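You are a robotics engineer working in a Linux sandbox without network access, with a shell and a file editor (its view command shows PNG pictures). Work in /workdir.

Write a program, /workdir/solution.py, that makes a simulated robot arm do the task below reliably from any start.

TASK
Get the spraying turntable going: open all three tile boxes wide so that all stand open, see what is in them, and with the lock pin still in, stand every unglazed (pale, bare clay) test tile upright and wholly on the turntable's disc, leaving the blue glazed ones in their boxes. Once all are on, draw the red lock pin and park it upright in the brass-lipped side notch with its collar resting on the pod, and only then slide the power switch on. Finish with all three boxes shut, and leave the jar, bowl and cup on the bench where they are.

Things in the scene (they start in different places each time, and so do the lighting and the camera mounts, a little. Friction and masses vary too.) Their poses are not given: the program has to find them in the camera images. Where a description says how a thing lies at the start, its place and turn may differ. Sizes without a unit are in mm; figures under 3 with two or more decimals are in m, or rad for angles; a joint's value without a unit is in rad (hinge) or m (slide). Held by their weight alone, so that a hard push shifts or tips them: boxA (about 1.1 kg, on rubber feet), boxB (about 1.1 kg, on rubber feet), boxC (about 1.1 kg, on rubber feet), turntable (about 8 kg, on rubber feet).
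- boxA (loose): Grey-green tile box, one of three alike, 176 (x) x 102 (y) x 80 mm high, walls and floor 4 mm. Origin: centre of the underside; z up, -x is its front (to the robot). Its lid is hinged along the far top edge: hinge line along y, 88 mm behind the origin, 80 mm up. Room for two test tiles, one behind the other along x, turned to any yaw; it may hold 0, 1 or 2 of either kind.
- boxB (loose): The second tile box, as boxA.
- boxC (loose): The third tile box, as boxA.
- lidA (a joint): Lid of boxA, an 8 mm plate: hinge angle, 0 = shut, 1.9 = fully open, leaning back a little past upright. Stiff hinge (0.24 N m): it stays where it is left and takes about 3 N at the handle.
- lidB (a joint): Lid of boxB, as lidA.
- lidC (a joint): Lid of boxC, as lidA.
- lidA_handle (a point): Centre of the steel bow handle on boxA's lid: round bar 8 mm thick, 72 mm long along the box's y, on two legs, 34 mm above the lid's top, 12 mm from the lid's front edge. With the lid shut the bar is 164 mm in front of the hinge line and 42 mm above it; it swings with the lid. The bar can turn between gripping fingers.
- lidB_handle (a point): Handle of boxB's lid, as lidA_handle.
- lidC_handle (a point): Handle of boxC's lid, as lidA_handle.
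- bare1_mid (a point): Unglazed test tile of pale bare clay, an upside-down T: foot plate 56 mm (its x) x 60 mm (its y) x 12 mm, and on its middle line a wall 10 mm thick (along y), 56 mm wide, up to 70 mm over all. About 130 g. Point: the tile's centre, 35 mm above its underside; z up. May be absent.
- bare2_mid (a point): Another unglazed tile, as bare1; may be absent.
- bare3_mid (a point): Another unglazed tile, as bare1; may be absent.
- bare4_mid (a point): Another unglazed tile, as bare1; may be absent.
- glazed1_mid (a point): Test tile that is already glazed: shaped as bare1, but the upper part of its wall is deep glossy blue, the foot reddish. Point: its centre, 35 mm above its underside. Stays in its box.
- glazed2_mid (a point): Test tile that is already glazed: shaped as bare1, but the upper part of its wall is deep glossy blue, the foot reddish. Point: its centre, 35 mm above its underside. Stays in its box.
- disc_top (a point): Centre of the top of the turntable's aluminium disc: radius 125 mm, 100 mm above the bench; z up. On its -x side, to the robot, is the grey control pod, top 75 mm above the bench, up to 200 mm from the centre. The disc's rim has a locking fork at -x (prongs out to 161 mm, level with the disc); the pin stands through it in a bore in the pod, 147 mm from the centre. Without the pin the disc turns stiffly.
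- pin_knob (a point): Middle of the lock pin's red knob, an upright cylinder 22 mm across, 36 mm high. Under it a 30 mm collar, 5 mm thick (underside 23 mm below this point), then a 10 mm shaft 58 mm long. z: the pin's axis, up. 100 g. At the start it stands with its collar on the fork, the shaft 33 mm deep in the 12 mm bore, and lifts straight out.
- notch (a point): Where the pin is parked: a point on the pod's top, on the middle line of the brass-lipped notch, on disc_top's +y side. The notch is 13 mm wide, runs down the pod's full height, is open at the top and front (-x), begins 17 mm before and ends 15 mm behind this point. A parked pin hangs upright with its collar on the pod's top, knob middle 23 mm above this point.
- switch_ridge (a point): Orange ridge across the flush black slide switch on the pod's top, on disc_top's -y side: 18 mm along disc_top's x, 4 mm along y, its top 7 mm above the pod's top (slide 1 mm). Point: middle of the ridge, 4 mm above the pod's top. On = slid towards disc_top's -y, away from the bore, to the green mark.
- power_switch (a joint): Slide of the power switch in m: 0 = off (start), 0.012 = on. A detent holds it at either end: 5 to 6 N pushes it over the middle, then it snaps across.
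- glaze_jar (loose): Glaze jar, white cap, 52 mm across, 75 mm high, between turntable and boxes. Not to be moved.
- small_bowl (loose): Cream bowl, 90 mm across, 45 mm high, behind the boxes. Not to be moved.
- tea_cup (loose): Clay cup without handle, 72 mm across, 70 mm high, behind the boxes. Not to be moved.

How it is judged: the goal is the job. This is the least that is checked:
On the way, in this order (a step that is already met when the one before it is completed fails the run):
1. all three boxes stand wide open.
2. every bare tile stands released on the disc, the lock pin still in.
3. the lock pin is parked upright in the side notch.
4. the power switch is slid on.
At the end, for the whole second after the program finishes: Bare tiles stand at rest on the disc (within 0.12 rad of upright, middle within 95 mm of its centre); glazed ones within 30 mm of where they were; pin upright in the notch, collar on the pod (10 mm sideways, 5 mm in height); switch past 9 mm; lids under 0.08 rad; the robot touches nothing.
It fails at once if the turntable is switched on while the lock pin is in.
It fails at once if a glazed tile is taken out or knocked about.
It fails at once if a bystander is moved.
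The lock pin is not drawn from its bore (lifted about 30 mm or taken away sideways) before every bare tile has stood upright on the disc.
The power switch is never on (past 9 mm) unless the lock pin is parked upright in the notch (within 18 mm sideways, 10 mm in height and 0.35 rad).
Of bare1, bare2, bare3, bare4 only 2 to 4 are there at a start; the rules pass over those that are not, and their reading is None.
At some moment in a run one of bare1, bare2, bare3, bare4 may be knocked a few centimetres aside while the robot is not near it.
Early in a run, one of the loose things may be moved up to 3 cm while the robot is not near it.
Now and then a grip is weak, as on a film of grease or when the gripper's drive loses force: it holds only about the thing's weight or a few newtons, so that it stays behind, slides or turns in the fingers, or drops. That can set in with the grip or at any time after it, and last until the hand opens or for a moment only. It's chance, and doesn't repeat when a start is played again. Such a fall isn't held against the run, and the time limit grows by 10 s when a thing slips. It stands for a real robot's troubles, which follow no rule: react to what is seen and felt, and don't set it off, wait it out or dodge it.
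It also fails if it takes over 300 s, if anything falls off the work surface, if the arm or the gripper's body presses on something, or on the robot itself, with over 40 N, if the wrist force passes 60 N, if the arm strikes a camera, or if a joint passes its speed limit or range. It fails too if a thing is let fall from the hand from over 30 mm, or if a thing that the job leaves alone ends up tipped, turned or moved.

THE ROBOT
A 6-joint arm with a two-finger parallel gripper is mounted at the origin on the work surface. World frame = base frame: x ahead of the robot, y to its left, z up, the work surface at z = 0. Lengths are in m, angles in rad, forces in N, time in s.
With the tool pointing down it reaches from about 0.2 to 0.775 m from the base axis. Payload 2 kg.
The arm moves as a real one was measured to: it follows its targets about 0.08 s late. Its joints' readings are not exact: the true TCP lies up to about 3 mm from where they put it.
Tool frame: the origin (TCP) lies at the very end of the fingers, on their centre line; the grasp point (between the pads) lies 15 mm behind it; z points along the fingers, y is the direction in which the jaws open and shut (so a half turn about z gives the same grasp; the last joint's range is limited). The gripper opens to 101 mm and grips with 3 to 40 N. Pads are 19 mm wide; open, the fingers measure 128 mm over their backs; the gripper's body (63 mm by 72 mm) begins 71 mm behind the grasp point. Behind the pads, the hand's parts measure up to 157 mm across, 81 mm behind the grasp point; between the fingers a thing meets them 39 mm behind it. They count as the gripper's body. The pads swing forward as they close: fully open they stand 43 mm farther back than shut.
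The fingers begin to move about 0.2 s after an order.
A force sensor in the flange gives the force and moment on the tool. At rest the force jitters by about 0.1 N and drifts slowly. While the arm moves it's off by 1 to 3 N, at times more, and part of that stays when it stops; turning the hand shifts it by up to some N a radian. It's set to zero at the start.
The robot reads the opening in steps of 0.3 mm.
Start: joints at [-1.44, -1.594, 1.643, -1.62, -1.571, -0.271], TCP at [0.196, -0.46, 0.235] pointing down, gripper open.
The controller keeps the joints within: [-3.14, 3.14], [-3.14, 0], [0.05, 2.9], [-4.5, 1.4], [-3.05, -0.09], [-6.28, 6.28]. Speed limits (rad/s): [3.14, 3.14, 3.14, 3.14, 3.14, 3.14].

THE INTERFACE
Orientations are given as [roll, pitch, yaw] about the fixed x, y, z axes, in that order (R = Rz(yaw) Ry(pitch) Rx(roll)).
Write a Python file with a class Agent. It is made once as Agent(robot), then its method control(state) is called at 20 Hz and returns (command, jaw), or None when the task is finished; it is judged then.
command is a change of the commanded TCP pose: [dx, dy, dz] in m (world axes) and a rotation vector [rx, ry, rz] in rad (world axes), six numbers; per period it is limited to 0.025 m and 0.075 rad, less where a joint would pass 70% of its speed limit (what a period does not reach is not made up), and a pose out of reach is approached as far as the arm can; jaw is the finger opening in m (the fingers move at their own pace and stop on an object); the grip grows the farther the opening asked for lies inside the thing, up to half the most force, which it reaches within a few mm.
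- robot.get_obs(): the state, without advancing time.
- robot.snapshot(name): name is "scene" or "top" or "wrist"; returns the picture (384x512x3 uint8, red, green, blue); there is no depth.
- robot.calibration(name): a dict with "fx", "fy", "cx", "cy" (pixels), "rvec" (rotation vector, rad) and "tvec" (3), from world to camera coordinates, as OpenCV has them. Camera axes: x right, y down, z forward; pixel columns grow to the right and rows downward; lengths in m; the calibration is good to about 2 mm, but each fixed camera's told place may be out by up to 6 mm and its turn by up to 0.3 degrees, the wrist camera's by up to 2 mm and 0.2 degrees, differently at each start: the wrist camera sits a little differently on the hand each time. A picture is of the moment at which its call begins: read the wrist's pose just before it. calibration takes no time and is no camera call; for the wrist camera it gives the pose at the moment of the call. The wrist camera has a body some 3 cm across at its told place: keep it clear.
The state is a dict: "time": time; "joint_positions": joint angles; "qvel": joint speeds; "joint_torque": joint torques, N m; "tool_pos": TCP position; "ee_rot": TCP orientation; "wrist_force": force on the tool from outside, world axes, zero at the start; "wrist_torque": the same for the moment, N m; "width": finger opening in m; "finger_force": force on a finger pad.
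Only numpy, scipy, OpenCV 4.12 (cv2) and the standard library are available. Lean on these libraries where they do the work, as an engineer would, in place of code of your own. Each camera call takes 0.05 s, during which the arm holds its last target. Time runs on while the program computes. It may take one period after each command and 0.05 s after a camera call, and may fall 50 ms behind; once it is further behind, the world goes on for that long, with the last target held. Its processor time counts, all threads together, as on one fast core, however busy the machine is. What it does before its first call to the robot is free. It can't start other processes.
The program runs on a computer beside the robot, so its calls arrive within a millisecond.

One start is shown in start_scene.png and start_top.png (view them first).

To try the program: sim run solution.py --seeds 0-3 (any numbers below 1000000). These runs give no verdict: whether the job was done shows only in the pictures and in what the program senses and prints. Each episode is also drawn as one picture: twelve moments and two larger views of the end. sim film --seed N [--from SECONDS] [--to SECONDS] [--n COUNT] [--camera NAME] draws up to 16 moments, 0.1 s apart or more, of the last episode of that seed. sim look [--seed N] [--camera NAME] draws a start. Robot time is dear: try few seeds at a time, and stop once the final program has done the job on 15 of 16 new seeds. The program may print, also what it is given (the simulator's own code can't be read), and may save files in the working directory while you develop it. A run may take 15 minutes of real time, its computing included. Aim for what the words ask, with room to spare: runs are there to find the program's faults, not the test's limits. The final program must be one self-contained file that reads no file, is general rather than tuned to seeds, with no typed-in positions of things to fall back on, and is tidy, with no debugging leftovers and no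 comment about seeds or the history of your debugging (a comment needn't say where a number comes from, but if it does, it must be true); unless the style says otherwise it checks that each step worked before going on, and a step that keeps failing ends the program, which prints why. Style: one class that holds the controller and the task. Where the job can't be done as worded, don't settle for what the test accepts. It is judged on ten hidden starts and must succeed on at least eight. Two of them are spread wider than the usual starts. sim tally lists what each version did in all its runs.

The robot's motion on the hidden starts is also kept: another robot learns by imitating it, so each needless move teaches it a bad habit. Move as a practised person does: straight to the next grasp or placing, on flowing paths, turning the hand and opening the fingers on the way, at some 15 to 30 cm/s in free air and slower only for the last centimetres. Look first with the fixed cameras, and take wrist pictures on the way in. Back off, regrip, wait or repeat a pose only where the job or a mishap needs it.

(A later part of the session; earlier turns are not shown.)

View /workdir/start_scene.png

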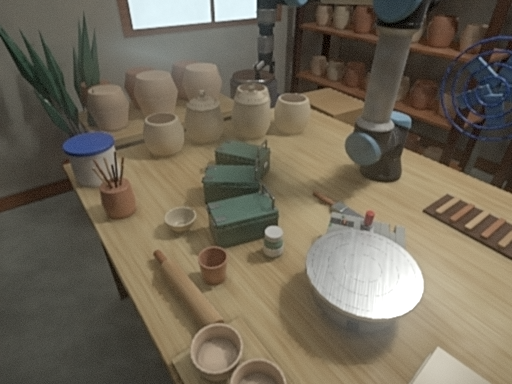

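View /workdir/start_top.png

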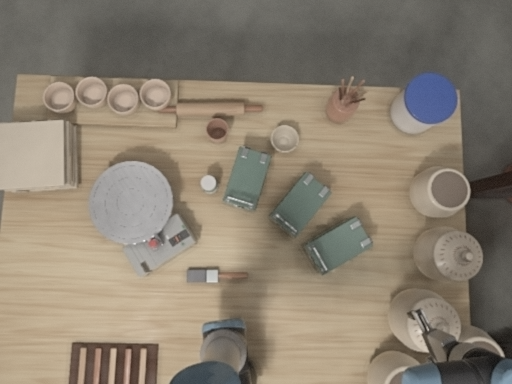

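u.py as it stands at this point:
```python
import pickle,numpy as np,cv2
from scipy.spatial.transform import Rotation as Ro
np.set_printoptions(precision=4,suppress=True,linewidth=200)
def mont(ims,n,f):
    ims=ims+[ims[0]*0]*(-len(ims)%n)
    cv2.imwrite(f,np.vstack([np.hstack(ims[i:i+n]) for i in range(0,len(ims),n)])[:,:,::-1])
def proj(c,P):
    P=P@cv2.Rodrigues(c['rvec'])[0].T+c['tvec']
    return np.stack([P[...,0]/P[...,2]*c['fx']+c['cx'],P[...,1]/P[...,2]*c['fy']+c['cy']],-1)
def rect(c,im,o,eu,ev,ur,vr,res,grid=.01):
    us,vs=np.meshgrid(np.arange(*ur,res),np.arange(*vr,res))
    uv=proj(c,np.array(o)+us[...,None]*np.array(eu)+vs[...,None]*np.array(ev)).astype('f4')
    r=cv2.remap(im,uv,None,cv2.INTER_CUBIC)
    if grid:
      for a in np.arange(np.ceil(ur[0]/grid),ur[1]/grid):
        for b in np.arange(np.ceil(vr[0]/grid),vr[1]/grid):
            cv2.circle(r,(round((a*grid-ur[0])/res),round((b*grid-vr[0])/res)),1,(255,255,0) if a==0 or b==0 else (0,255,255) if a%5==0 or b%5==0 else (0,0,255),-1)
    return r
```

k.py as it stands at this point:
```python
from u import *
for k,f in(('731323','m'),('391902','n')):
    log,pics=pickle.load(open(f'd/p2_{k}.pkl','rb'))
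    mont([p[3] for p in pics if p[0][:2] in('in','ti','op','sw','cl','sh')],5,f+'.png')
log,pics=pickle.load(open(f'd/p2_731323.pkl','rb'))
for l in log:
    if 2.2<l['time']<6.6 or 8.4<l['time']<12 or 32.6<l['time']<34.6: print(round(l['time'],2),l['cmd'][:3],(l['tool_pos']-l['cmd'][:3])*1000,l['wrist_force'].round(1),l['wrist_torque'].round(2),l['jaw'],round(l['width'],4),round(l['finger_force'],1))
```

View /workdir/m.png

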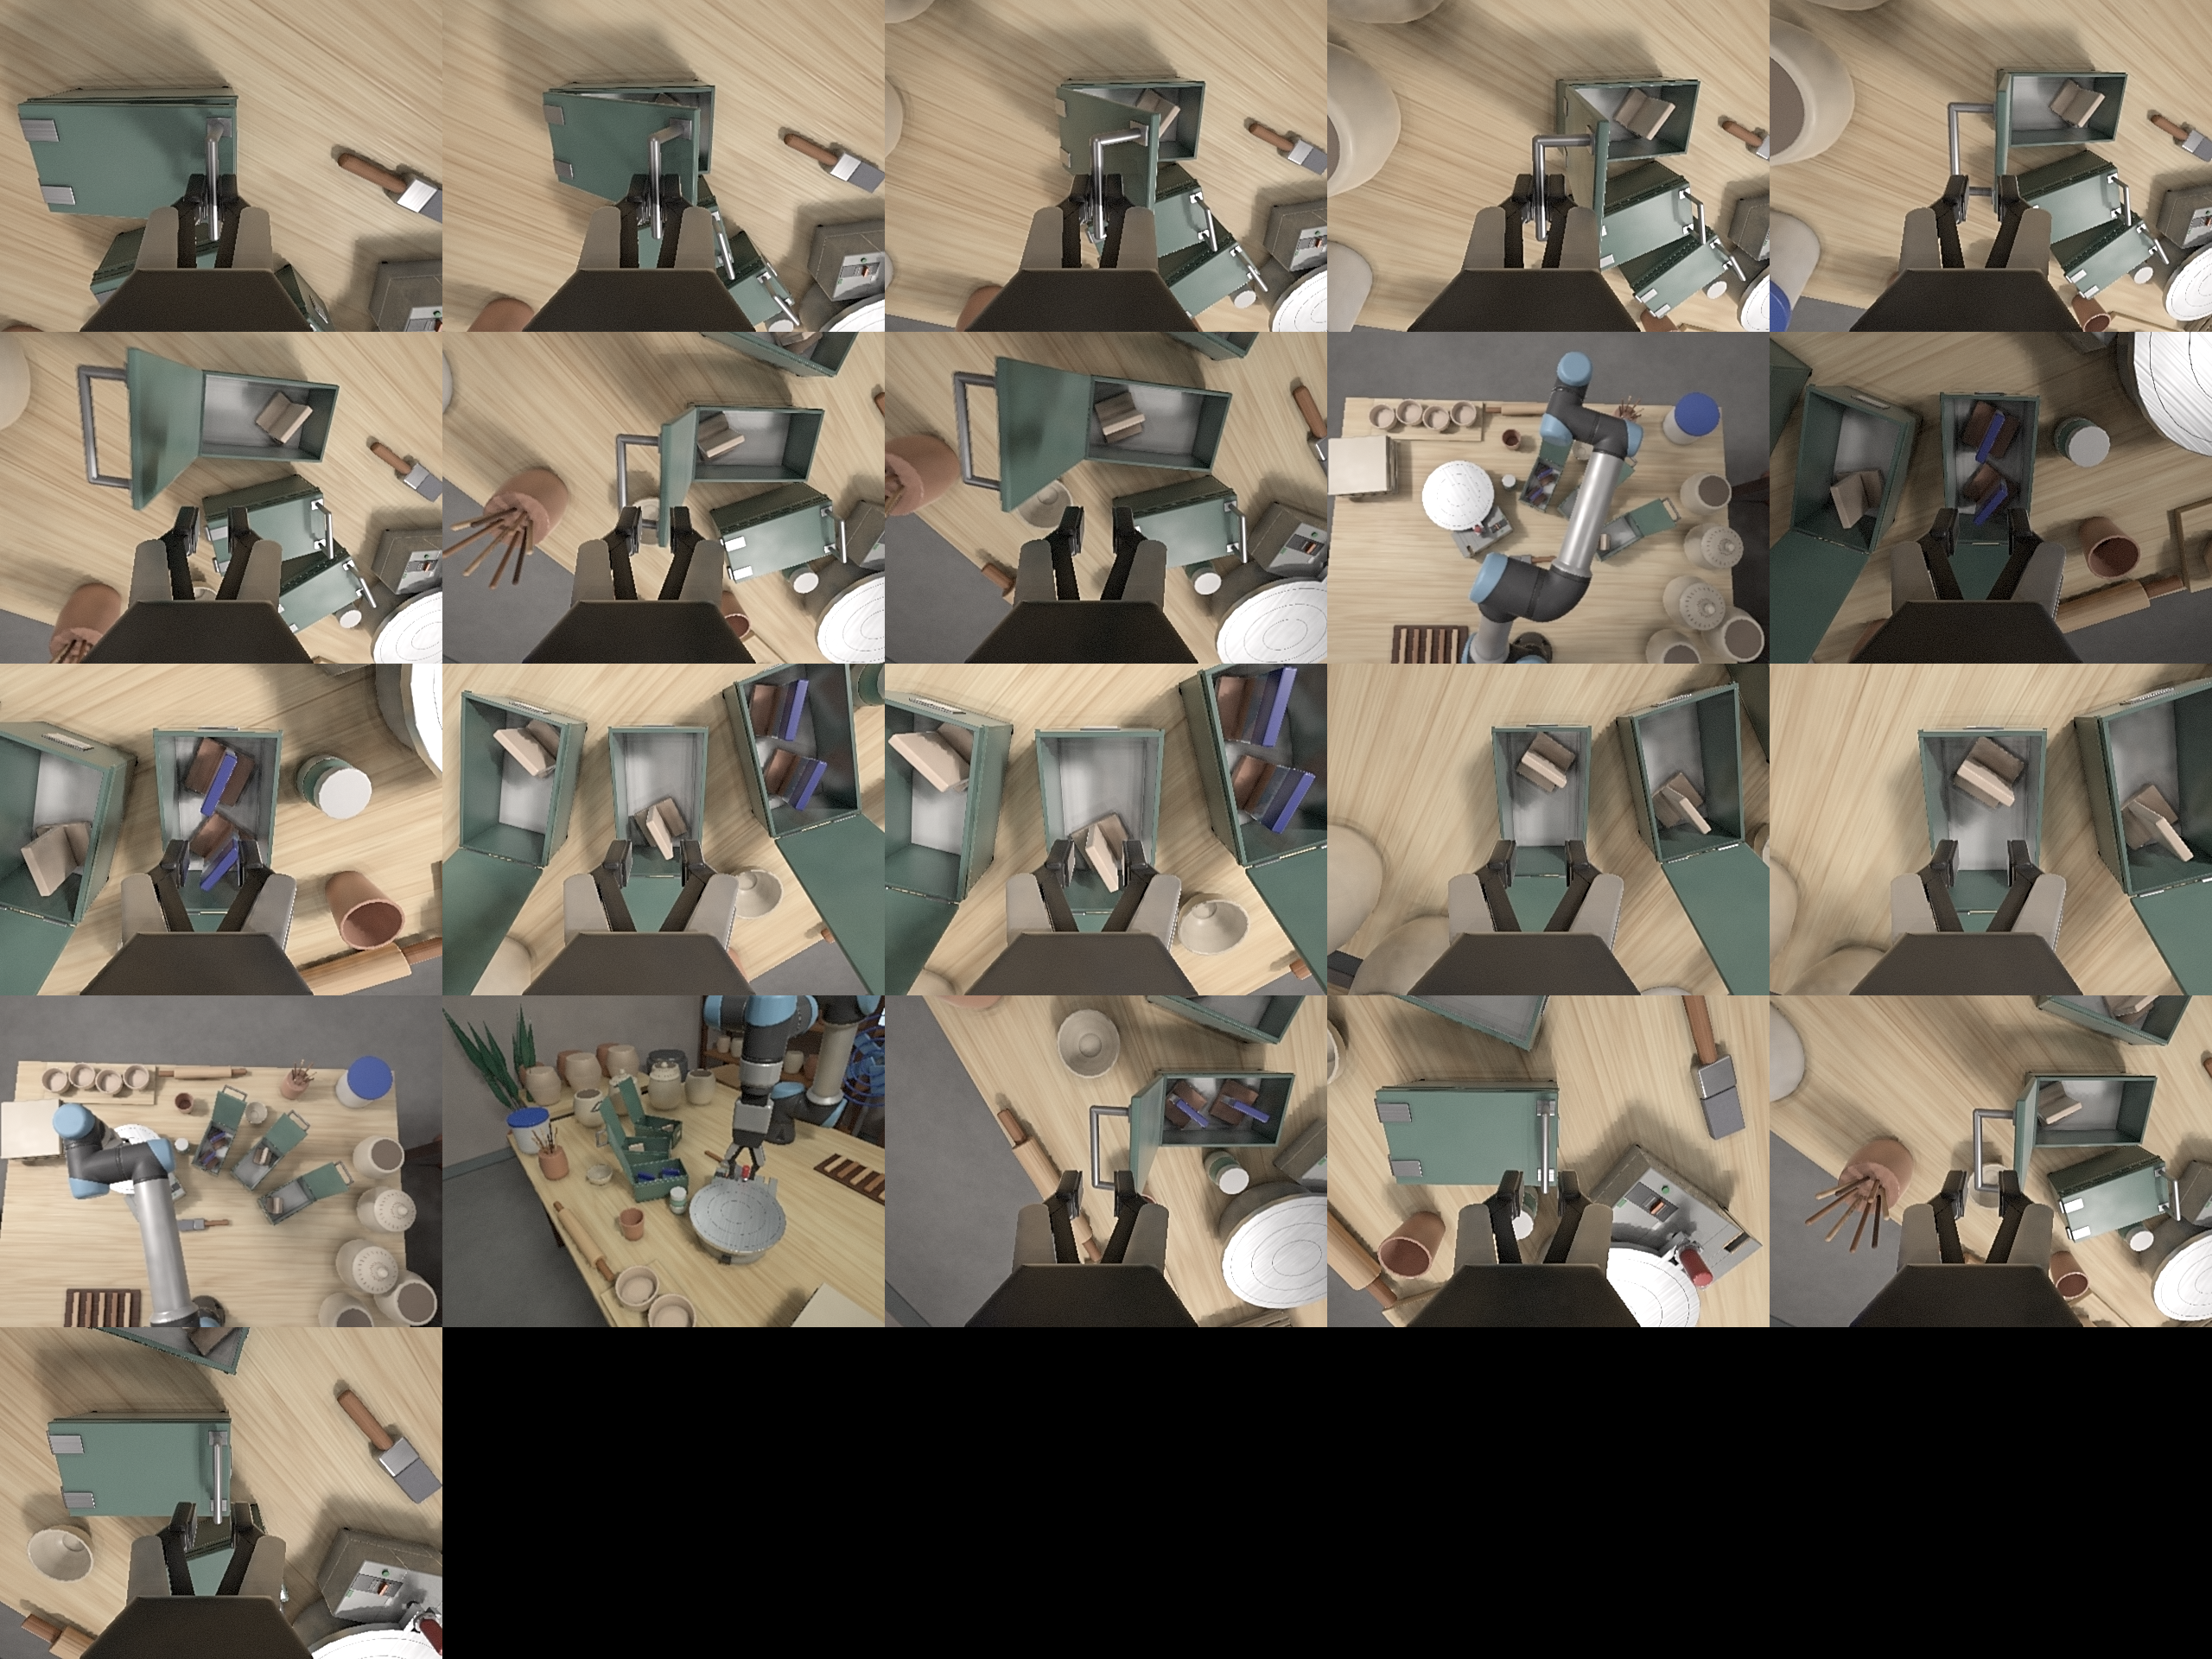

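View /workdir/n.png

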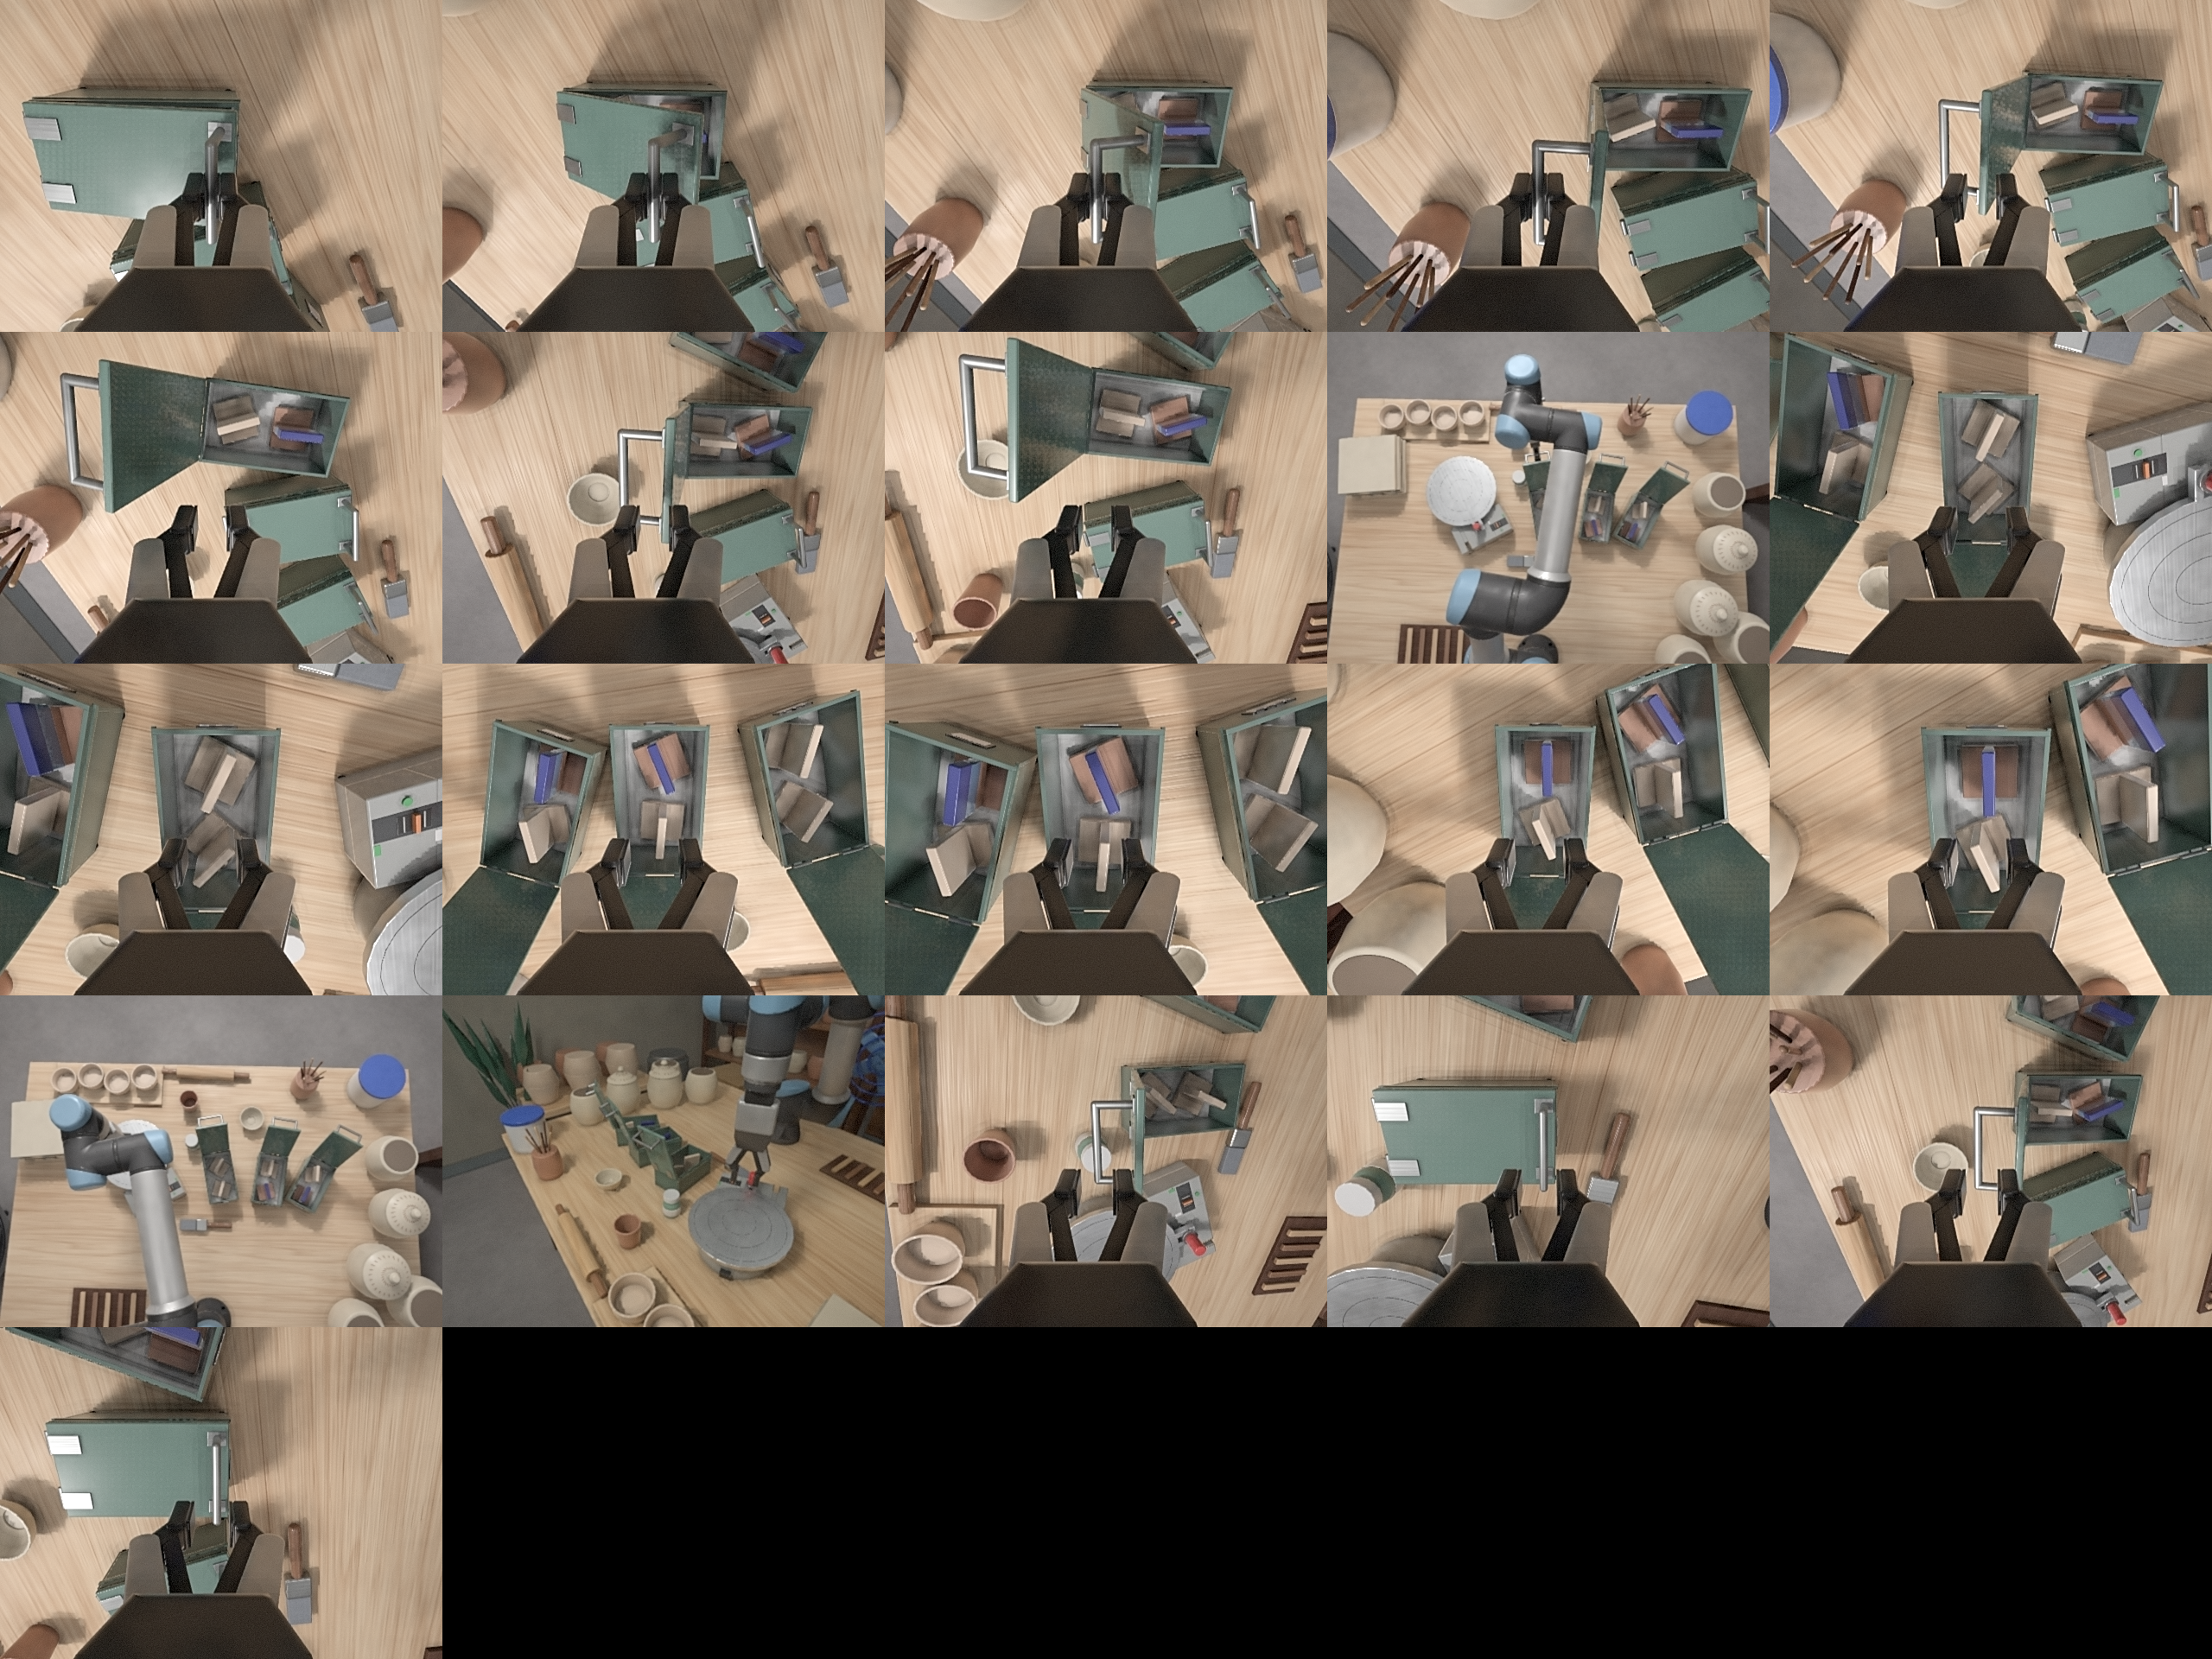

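```bash
cd /workdir; cat > k.py <<'E'
from u import *
Rotation=Ro
exec(open('vis.py').read())
rows=[]
for k in('731323','391902'):
    log,pics=pickle.load(open(f'd/p2_{k}.pkl','rb'))
    B=[p[2] for p in pics if p[0]=='B'][0]
    n=2
    for p in pics:
        if p[0]=='shut': print(locate_lid(mkview(p[2],p[3]),B[n][0]),B[n][0]); n-=1
    sel=[[p for p in pics if p[0]=='in0'][1],[p for p in pics if p[0]=='in1'][1],[p for p in pics if p[0]=='tile2'][0],[p for p in pics if p[0]=='open1'][0],[p for p in pics if p[0]=='open1'][0]]
    for p,i in zip(sel,(0,1,2,0,2)):
        b=B[i][0];R=Rz(b[3]);r=rect(p[2],p[3],b[:3]+[0,0,.074],R[:,0],-R[:,1],(-.11,.11),(-.06,.06),.0007,0)
        f=r.astype('f4');I=f.mean(-1)+10
        g3=lambda a:np.dstack([np.clip(a,0,255).astype('u1')]*3)
        rows+=[r,g3((f[...,0]-f[...,1])/I*400+128),g3((f[...,0]-f[...,2])/I*250+128)]
mont(rows,6,'m.png')
E
python3 k.py
```

View /workdir/m.png

```text
(array([ 0.6053, -0.0274, -0.0002, -0.3818]), np.float64(0.8173913043478261), 0.8835709095001221) [ 0.6056 -0.0278  0.     -0.3874]
(array([ 0.5482, -0.1834,  0.0003, -0.7399]), np.float64(0.7652173913043478), 0.8947051167488098) [ 0.5485 -0.1838  0.     -0.7493]
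(array([ 0.5004, -0.0271,  0.0003,  0.216 ]), np.float64(0.808695652173913), 0.8806259036064148) [ 0.4996 -0.0256  0.      0.2061]
(array([ 0.496 , -0.2038,  0.0008, -0.1413]), np.float64(0.6695652173913044), 0.8797420263290405) [ 0.4957 -0.2028  0.     -0.1401]
```

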